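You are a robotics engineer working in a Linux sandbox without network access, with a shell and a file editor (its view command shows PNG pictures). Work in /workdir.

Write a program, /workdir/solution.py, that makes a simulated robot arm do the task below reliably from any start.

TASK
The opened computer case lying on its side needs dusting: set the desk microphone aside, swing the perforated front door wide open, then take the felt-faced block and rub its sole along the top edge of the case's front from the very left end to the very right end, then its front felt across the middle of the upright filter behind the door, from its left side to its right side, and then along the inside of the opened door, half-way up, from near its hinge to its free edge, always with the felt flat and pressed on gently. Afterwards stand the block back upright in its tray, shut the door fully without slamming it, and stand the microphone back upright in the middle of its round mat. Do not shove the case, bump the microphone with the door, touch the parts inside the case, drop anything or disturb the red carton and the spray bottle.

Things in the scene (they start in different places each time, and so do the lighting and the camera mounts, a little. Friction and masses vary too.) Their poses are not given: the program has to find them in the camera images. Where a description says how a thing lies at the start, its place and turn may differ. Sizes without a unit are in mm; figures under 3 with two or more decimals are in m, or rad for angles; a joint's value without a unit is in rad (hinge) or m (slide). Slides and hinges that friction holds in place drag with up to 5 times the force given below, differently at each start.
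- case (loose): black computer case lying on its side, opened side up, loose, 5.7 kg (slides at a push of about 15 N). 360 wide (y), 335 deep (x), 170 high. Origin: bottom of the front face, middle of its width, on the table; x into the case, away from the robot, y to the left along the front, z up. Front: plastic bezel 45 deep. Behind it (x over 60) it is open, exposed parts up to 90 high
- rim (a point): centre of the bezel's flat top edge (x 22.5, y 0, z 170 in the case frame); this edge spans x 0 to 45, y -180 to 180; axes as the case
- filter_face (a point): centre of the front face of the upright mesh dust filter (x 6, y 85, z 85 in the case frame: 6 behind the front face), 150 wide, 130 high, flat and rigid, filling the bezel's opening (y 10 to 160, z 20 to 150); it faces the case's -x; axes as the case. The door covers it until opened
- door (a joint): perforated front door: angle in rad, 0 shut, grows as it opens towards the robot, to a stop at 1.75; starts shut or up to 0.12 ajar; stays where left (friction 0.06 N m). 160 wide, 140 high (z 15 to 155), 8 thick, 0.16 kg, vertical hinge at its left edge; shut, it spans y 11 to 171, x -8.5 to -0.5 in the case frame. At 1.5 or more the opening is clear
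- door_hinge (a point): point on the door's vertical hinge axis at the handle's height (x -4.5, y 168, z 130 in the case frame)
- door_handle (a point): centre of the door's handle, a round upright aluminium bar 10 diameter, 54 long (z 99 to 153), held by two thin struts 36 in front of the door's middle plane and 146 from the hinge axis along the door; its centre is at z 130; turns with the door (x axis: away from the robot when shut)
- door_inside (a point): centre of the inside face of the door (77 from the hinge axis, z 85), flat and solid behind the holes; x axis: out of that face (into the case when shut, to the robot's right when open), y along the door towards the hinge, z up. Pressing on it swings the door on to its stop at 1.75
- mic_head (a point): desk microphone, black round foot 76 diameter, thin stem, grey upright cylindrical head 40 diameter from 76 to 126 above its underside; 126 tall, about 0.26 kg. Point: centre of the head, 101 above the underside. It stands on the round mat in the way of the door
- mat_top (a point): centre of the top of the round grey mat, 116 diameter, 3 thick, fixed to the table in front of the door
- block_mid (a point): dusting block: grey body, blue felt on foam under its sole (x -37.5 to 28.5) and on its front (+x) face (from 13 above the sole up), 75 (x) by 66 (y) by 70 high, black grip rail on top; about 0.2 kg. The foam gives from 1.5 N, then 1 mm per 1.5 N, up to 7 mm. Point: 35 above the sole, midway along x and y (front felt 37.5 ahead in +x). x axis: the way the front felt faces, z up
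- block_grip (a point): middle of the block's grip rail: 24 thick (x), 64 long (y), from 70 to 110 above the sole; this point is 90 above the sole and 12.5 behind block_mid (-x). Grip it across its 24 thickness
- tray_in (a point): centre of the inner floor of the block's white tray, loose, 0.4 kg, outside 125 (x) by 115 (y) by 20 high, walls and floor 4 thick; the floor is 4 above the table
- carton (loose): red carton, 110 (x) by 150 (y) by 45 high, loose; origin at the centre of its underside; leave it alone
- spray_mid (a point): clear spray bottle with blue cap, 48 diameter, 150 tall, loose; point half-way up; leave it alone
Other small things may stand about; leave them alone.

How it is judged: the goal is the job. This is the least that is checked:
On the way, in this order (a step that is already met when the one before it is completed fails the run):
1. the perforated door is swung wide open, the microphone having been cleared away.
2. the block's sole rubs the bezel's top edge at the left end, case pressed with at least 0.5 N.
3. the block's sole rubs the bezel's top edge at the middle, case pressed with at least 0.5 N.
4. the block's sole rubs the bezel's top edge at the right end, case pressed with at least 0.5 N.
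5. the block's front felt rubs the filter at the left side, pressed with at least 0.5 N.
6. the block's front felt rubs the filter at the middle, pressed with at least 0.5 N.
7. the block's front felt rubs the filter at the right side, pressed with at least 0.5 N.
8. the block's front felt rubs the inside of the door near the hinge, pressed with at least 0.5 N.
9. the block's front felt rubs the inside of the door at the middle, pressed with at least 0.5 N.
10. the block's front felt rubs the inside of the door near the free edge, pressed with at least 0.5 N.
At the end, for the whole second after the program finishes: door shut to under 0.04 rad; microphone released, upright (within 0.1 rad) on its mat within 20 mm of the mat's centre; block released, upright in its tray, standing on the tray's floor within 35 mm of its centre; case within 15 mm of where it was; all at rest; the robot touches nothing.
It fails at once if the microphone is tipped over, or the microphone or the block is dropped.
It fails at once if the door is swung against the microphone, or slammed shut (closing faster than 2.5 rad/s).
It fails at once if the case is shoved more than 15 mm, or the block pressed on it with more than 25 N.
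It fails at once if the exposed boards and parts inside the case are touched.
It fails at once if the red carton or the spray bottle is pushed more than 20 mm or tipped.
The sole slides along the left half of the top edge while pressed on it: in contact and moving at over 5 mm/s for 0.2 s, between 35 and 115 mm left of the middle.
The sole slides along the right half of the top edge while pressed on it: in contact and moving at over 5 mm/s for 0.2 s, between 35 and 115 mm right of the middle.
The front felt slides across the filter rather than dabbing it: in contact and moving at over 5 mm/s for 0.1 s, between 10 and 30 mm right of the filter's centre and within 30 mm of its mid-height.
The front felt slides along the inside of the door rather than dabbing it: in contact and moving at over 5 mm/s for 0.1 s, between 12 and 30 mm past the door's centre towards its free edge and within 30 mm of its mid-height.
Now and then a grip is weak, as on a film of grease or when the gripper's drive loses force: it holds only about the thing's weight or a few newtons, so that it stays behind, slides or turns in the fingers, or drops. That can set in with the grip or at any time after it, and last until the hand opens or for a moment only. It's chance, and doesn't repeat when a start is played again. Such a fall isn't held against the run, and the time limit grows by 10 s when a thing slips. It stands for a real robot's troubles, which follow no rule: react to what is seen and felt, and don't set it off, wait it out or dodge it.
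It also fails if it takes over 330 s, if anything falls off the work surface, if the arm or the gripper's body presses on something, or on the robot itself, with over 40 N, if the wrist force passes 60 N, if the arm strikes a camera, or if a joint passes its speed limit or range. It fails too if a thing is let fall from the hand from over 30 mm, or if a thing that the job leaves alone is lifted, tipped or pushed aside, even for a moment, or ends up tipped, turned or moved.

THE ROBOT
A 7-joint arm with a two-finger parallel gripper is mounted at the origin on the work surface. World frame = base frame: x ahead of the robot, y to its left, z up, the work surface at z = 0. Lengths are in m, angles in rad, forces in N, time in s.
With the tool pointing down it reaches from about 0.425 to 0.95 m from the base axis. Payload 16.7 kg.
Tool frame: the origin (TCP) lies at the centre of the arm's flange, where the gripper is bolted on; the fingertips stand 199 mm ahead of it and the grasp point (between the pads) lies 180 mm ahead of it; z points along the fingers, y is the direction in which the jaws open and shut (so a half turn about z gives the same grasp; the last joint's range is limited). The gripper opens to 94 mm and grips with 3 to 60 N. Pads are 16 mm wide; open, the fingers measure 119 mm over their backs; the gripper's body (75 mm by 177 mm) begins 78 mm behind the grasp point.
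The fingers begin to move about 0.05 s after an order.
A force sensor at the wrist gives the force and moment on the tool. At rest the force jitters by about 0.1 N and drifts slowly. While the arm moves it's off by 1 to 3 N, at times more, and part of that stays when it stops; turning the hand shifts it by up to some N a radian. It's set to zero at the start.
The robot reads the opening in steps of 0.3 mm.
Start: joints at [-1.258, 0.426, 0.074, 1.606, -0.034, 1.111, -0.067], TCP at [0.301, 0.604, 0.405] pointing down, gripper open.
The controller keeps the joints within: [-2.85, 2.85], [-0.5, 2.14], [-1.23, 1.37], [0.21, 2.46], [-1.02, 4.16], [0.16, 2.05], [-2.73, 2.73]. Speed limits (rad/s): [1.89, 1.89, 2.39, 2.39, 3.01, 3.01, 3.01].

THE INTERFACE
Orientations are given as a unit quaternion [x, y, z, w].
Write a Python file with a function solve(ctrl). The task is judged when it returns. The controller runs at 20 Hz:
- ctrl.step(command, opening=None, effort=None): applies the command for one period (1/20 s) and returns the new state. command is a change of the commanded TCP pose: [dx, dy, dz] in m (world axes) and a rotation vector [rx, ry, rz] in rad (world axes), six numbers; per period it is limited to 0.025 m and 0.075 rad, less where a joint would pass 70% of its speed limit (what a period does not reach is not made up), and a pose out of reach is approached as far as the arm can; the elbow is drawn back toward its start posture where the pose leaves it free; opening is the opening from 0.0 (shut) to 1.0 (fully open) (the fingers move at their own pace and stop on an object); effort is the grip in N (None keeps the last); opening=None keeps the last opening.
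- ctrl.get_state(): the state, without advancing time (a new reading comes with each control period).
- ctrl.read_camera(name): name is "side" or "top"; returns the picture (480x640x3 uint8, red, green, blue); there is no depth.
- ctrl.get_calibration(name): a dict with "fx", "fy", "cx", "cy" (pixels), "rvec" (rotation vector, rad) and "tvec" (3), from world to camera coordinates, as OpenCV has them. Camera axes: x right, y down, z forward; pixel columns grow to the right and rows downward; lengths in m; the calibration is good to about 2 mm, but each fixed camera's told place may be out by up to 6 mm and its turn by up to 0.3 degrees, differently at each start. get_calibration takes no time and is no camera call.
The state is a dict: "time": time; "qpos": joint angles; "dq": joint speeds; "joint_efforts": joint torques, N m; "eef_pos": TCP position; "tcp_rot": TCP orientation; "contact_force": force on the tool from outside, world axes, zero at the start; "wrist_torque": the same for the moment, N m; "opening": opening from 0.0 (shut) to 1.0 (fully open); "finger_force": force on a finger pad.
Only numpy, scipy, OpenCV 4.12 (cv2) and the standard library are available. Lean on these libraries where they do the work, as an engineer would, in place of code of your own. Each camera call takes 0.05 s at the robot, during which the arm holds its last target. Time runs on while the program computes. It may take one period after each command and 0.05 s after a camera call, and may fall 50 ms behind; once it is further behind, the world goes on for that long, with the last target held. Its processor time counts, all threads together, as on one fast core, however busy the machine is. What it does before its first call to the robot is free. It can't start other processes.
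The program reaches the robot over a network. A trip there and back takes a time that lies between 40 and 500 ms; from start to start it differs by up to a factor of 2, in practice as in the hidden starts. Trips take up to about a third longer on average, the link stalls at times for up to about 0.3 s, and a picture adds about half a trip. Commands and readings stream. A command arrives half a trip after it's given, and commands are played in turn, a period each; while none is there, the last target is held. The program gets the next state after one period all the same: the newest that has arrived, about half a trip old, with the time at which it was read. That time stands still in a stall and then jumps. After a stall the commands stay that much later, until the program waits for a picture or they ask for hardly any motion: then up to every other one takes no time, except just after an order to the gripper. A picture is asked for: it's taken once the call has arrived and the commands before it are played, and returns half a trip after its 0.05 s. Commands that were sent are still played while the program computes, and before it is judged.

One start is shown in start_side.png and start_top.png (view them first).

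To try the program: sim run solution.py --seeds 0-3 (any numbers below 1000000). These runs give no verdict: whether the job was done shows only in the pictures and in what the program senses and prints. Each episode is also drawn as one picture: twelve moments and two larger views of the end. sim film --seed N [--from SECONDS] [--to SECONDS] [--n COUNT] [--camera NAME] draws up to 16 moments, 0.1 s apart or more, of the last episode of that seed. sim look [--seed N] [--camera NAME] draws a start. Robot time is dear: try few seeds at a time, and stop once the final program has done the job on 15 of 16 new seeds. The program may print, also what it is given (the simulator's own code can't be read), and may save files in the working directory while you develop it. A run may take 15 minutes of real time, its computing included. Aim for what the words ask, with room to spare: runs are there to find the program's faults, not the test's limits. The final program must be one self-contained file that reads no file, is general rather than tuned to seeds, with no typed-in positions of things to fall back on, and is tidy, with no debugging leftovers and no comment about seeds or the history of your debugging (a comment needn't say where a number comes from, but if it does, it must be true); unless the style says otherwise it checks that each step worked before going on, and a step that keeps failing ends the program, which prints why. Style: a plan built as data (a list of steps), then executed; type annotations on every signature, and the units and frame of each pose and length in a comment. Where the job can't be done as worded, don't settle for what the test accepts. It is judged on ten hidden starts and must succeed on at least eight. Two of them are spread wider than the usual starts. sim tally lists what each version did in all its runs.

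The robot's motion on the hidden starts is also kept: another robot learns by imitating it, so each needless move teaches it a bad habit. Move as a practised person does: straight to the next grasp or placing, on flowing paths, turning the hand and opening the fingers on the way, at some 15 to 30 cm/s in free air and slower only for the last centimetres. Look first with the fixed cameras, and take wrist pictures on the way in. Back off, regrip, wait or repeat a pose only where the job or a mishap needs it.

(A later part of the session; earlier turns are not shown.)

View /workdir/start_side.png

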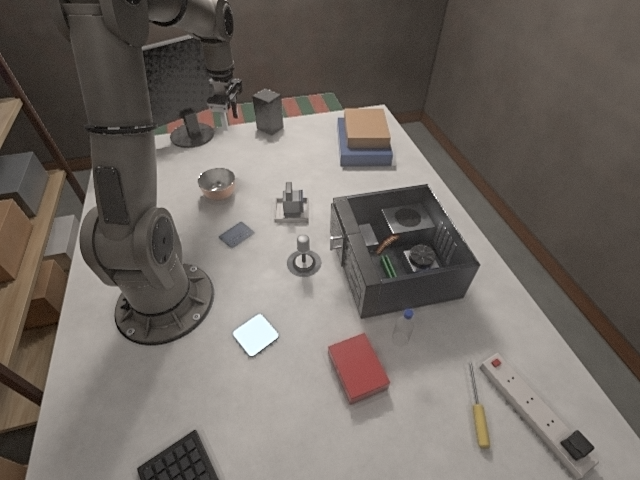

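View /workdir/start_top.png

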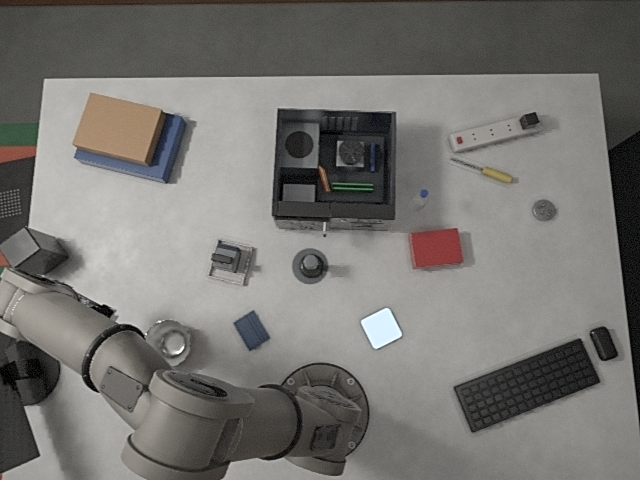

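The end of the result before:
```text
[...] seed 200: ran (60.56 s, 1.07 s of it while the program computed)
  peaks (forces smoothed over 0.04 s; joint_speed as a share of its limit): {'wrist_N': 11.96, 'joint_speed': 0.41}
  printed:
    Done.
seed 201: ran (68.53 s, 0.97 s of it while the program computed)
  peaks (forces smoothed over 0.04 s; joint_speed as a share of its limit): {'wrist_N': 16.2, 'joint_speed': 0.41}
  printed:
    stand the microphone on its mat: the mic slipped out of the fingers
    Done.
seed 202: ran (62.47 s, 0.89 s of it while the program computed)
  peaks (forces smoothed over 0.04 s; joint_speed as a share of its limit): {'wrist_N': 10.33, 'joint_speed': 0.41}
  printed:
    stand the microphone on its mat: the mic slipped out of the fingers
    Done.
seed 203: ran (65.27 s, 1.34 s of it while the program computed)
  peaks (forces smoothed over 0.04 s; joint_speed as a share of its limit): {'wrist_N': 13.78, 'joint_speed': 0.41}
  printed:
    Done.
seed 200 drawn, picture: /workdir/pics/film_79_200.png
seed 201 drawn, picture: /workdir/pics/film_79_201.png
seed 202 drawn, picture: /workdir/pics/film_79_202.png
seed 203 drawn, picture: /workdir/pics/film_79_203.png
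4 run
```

```bash
cd /workdir && sim run solution.py --seeds 204-207 | sed 's/peaks (.*limit)://'
```

```bash
cd /workdir && cat > ends.py <<'E'
import cv2,sys,glob,numpy as np
T=[]
for s in sys.argv[1:]:
    f=sorted(glob.glob(f'pics/film_*_{s}.png'),key=lambda p:int(p.split('_')[1]))[-1]; im=cv2.imread(f)
    a=im[:225,:300]; a=cv2.resize(a[30:225,60:260],(462,450),interpolation=cv2.INTER_CUBIC); b=im[675+60:1125,600+120:1120]; b=cv2.resize(b,(462,450),interpolation=cv2.INTER_CUBIC)
    t=np.hstack([a,b]); cv2.putText(t,s+' start | end',(4,20),0,.7,(0,255,255),2); T.append(t)
cv2.imwrite('m.png',np.vstack([np.hstack(T[i:i+2]) for i in range(0,len(T),2)]))
E
python3 ends.py 200 201 202 203 204 205 206 207
```

View /workdir/m.png

```text
seed 204: ran (58.67 s, 1.08 s of it while the program computed)
   {'wrist_N': 12.61, 'joint_speed': 0.42}
  printed:
    Done.
seed 205: ran (63.37 s, 1.06 s of it while the program computed)
   {'wrist_N': 13.38, 'joint_speed': 0.4}
  printed:
    Done.
seed 206: ran (53.01 s, 1.0 s of it while the program computed)
   {'wrist_N': 14.49, 'joint_speed': 0.48}
  printed:
    Done.
seed 207: ran (63.22 s, 1.42 s of it while the program computed)
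   {'wrist_N': 12.8, 'joint_speed': 0.48}
  printed:
    set the microphone aside: the mic slipped out of the fingers
    stand the microphone on its mat: the mic slipped out of the fingers
    Done.
seed 204 drawn, picture: /workdir/pics/film_83_204.png
seed 205 drawn, picture: /workdir/pics/film_83_205.png
seed 206 drawn, picture: /workdir/pics/film_83_206.png
seed 207 drawn, picture: /workdir/pics/film_83_207.png
4 run
```

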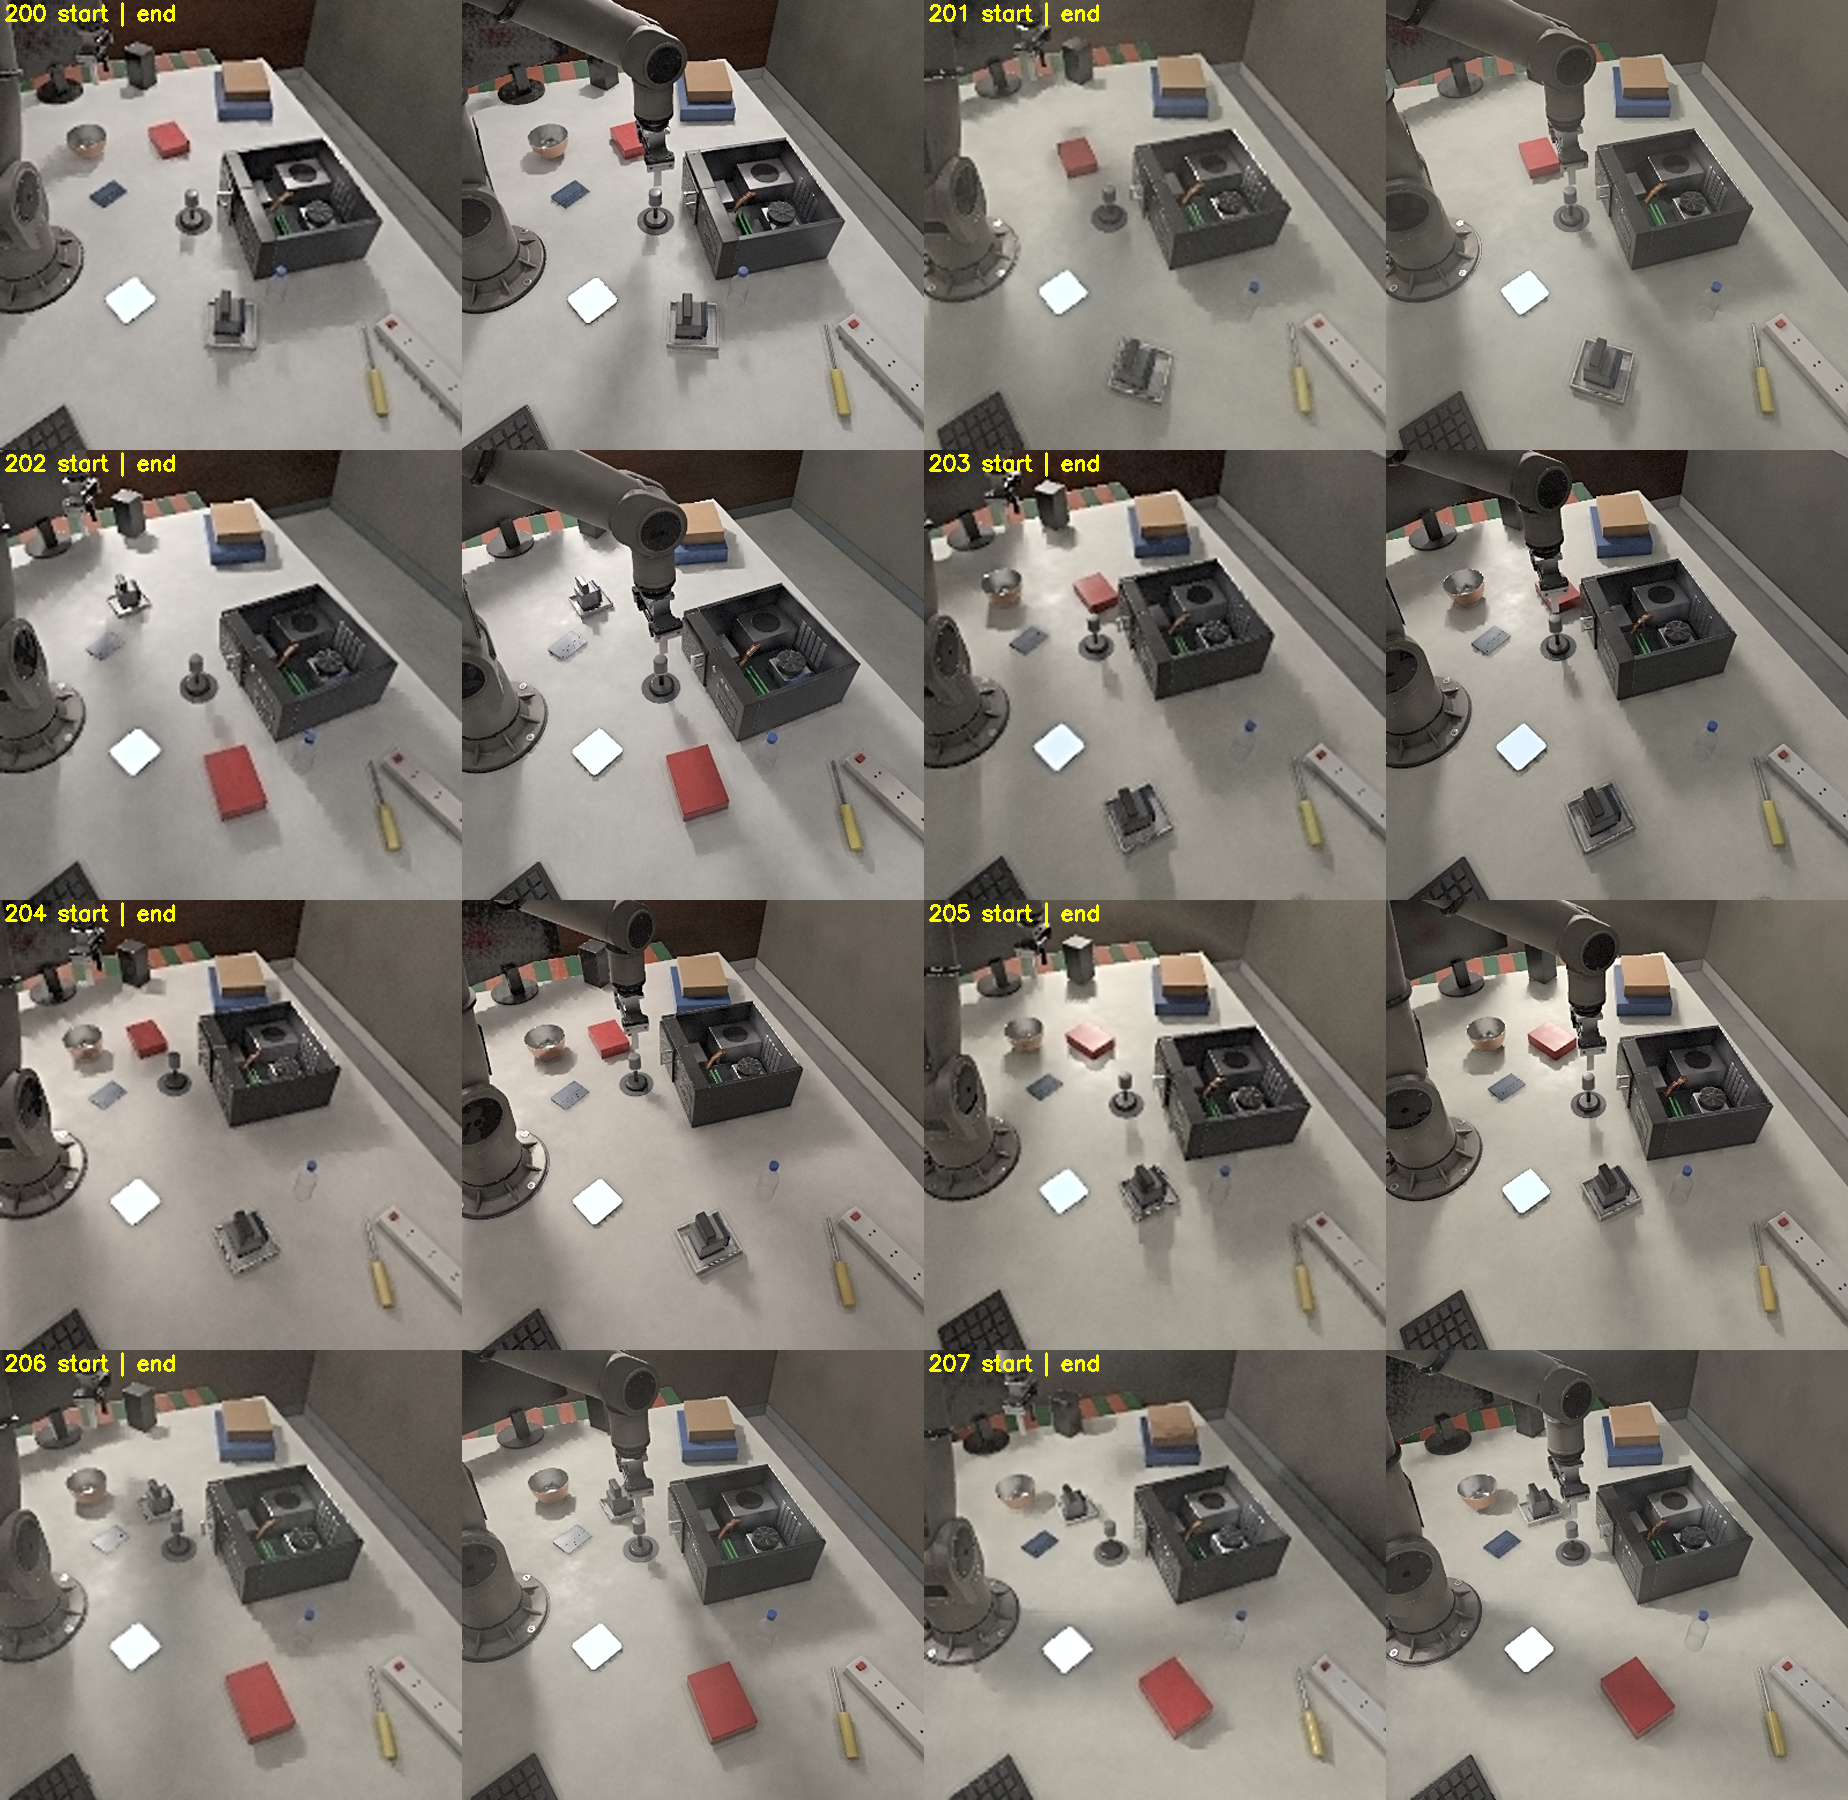

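```bash
cd /workdir && sim run solution.py --seeds 208-211 | sed 's/peaks (.*limit)://' | grep -v drawn
```

```text
seed 208: ran (57.33 s, 1.38 s of it while the program computed)
   {'wrist_N': 16.04, 'joint_speed': 0.44}
  printed:
    Done.
seed 209: ran (59.43 s, 1.37 s of it while the program computed)
   {'wrist_N': 11.17, 'joint_speed': 0.41}
  printed:
    Done.
seed 210: ran (58.32 s, 1.04 s of it while the program computed)
   {'wrist_N': 14.73, 'joint_speed': 0.41}
  printed:
    Done.
seed 211: ran (60.51 s, 1.07 s of it while the program computed)
   {'wrist_N': 11.92, 'joint_speed': 0.41}
  printed:
    Done.
4 run
```

```bash
cd /workdir && sim run solution.py --seeds 212-215 | sed 's/peaks (.*limit)://' | grep -v drawn; python3 ends.py 208 209 210 211 212 213 214 215
```

View /workdir/m.png

```text
seed 212: ran (60.28 s, 1.13 s of it while the program computed)
   {'wrist_N': 14.47, 'joint_speed': 0.41}
  printed:
    Done.
seed 213: ran (56.9 s, 0.97 s of it while the program computed)
   {'wrist_N': 13.47, 'joint_speed': 0.41}
  printed:
    dust the top edge: the grip on the block has gone weak
    Done.
seed 214: ran (60.57 s, 1.03 s of it while the program computed)
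   {'wrist_N': 12.33, 'joint_speed': 0.41}
  printed:
    dust the top edge: the grip on the block has gone weak
    Done.
seed 215: ran (60.78 s, 1.62 s of it while the program computed)
   {'wrist_N': 14.7, 'joint_speed': 0.42}
  printed:
    dust the top edge: the grip on the block has gone weak
    Done.
4 run
```

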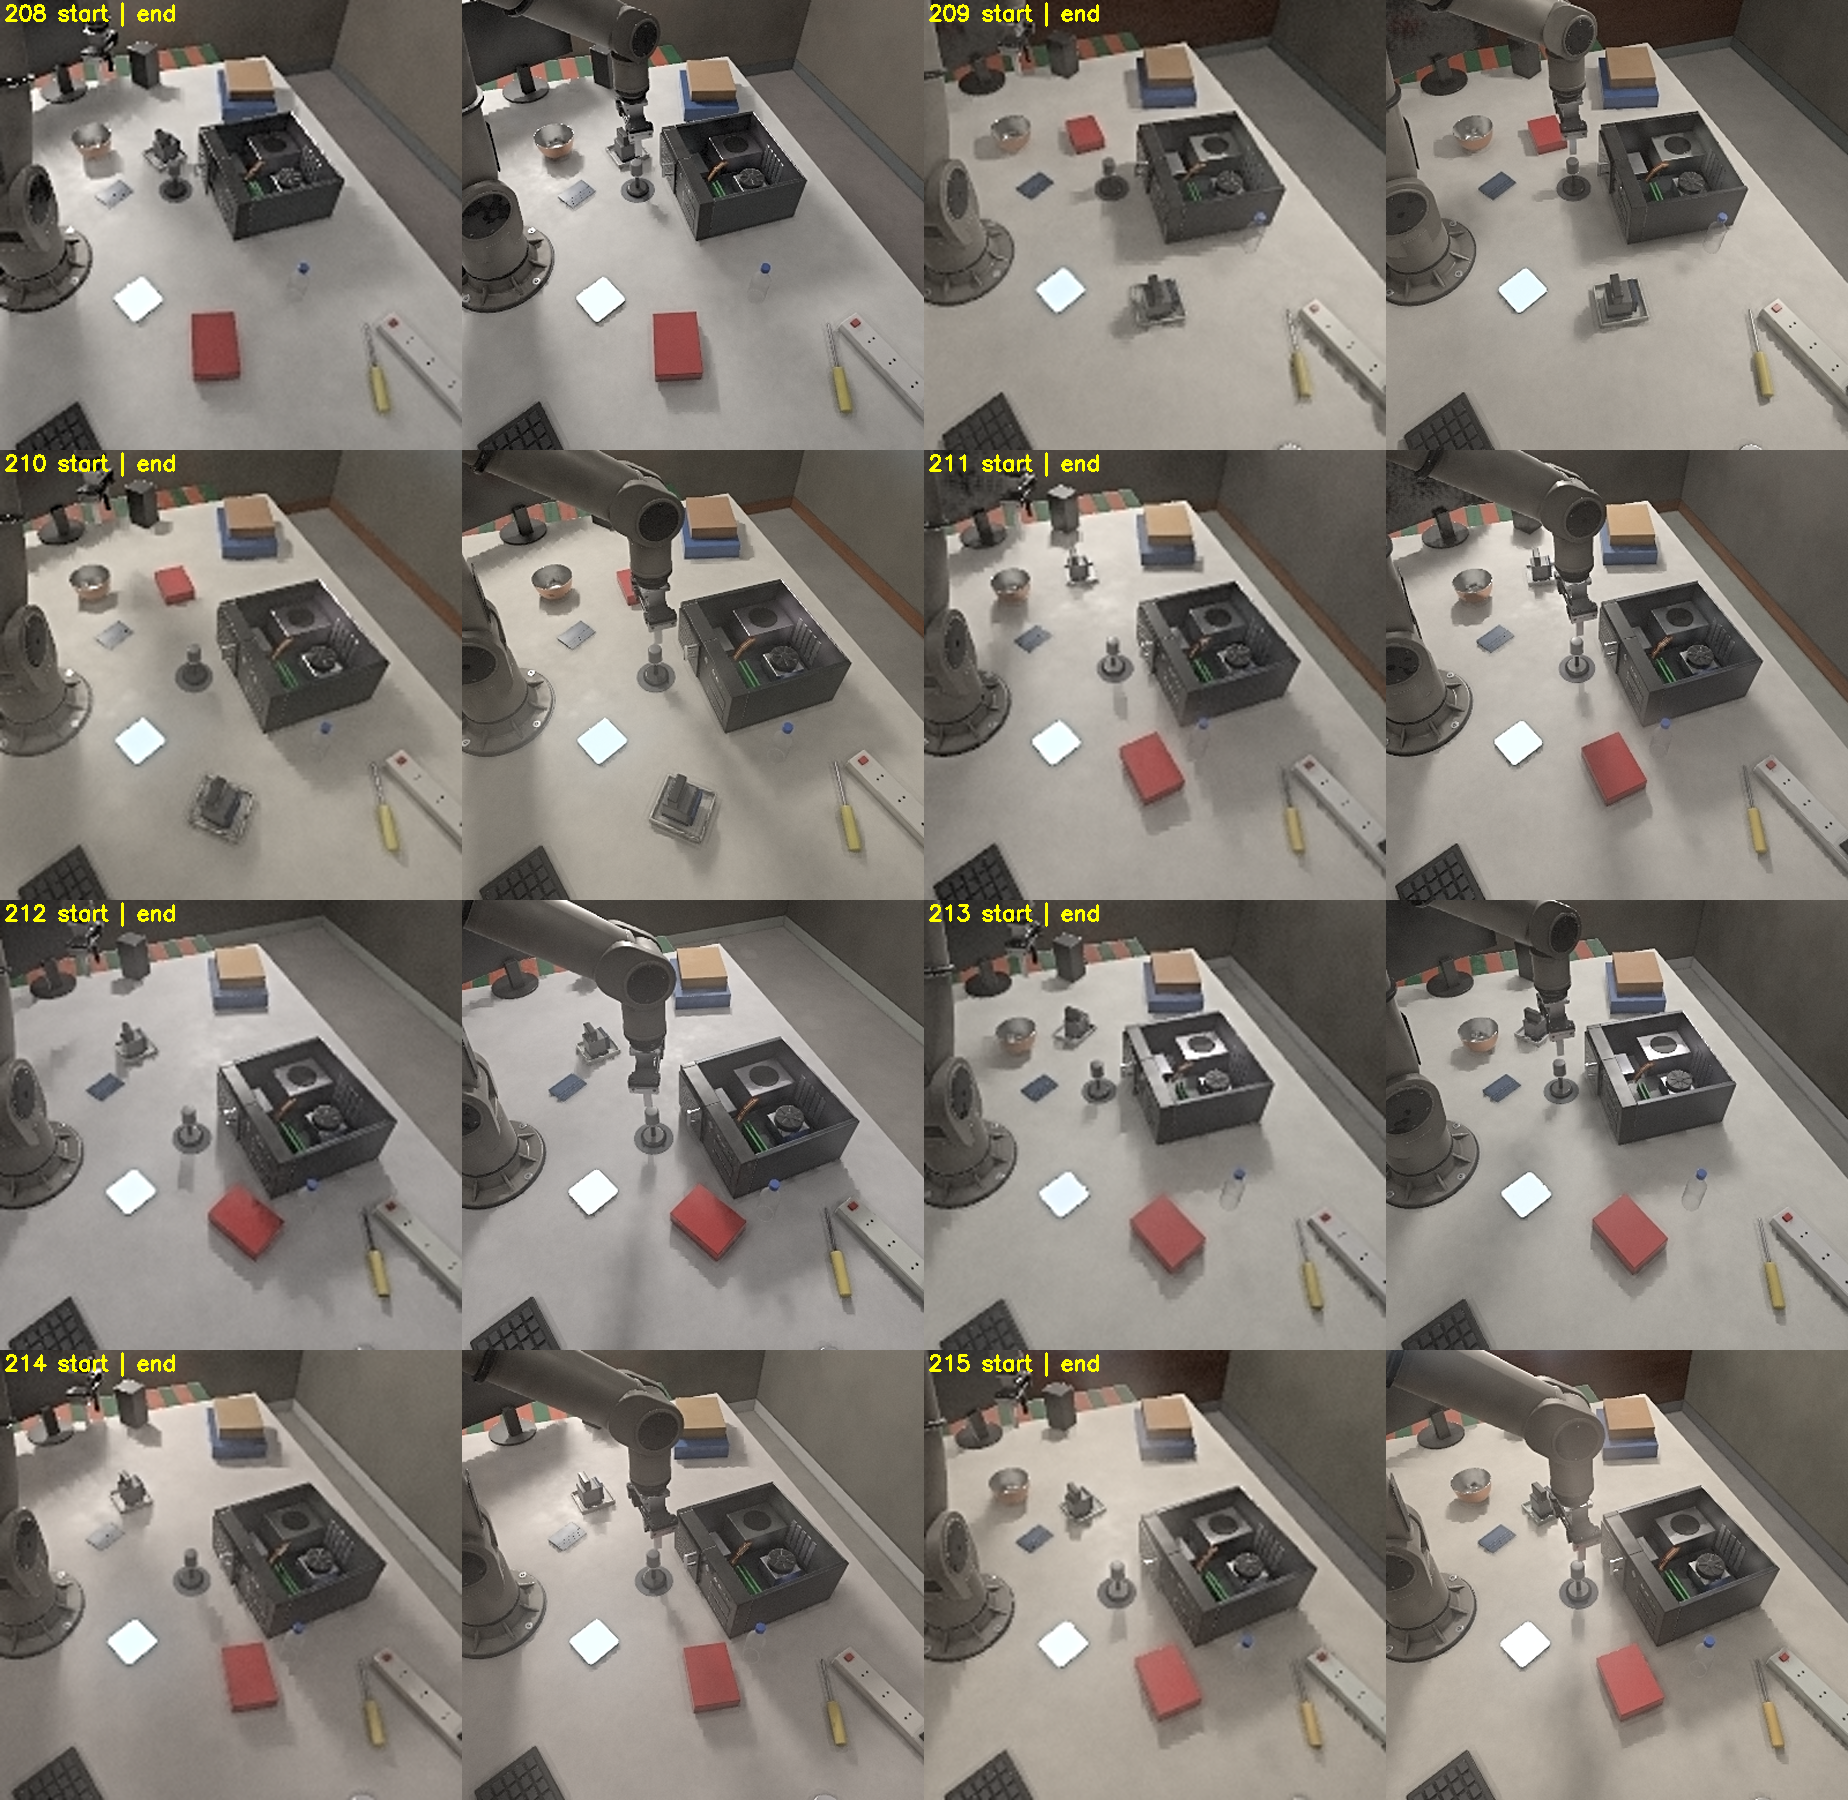

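```bash
cd /workdir && md5sum solution.py; sim tally | tail -25; rm -f pics/part_*; sim film --seed 201 --from 53 --to 64 --n 16 --camera side; sim film --seed 202 --from 47 --to 58 --n 16 --camera side; sim film --seed 207 --from 48 --to 59 --n 16 --camera side;  sim film --seed 207 --from 4 --to 11.5 --n 16 --camera side; python3 - <<'E'
import cv2,glob,os,numpy as np
rows=[]
for f in sorted(glob.glob('pics/part_*'),key=os.path.getmtime):
    im=cv2.imread(f); T=[]
    for k in range(16):
        t=im[k//4*225:k//4*225+225,k%4*300:k%4*300+300]; c=cv2.resize(t[70:170,105:180],None,fx=3,fy=3,interpolation=cv2.INTER_CUBIC); c[:18,:80]=t[:18,:80]; T.append(c)
    rows.append(np.vstack([np.hstack(T[:8]),np.hstack(T[8:])]))
cv2.imwrite('z1.png',np.vstack(rows[:2])); cv2.imwrite('z2.png',np.vstack(rows[2:]))
E
```

View /workdir/z1.png

View /workdir/z2.png

```text
7cc6fb220837354f33b5273fdf4a0a66  solution.py
versions 1-3: 31 runs
version 4, dev.py: 1 runs, on seeds 0; peak wrist force 17 N, highest fall 0 mm, largest shift of a thing to be left alone 0 mm
version 5, dev.py: 4 runs, on seeds 0-3; peak wrist force 45 N, highest fall 0 mm, largest shift of a thing to be left alone 13 mm
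version 6, dev.py: 2 runs, on seeds 0-1; peak wrist force 30 N, highest fall 0 mm, largest shift of a thing to be left alone 0 mm
version 7, dev.py: 8 runs, on seeds 2-9; peak wrist force 29 N, highest fall 2 mm, largest shift of a thing to be left alone 0 mm
version 8, dev.py: 4 runs, on seeds 10-13; peak wrist force 34 N, highest fall 2 mm, largest shift of a thing to be left alone 0 mm
version 9, dev.py: 3 runs, on seeds 0-2; peak wrist force 83 N, highest fall 165 mm, largest shift of a thing to be left alone 1 mm
version 10, dev.py: 3 runs, on seeds 0-2; peak wrist force 22 N, highest fall 32 mm, largest shift of a thing to be left alone 1 mm
version 11, dev.py: 3 runs, on seeds 0-2; peak wrist force 42 N, highest fall 171 mm, largest shift of a thing to be left alone 9 mm
version 12, dev.py: 8 runs, on seeds 14-19,100,103; peak wrist force 26 N, highest fall 3 mm, largest shift of a thing to be left alone 0 mm
version 13, solution.py: 4 runs, on seeds 100-103; peak wrist force 23 N, highest fall 0 mm, largest shift of a thing to be left alone 0 mm
version 14, dev.py: 4 runs, on seeds 103,1032,1114,1126; peak wrist force 15 N, highest fall 2 mm, largest shift of a thing to be left alone 0 mm
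version 15, solution.py as it stands: 16 runs, on seeds 200-215; peak wrist force 16 N, highest fall 2 mm, largest shift of a thing to be left alone 0 mm
picture: /workdir/pics/part_0_201.png
picture: /workdir/pics/part_1_202.png
picture: /workdir/pics/part_2_207.png
picture: /workdir/pics/part_3_207.png
```

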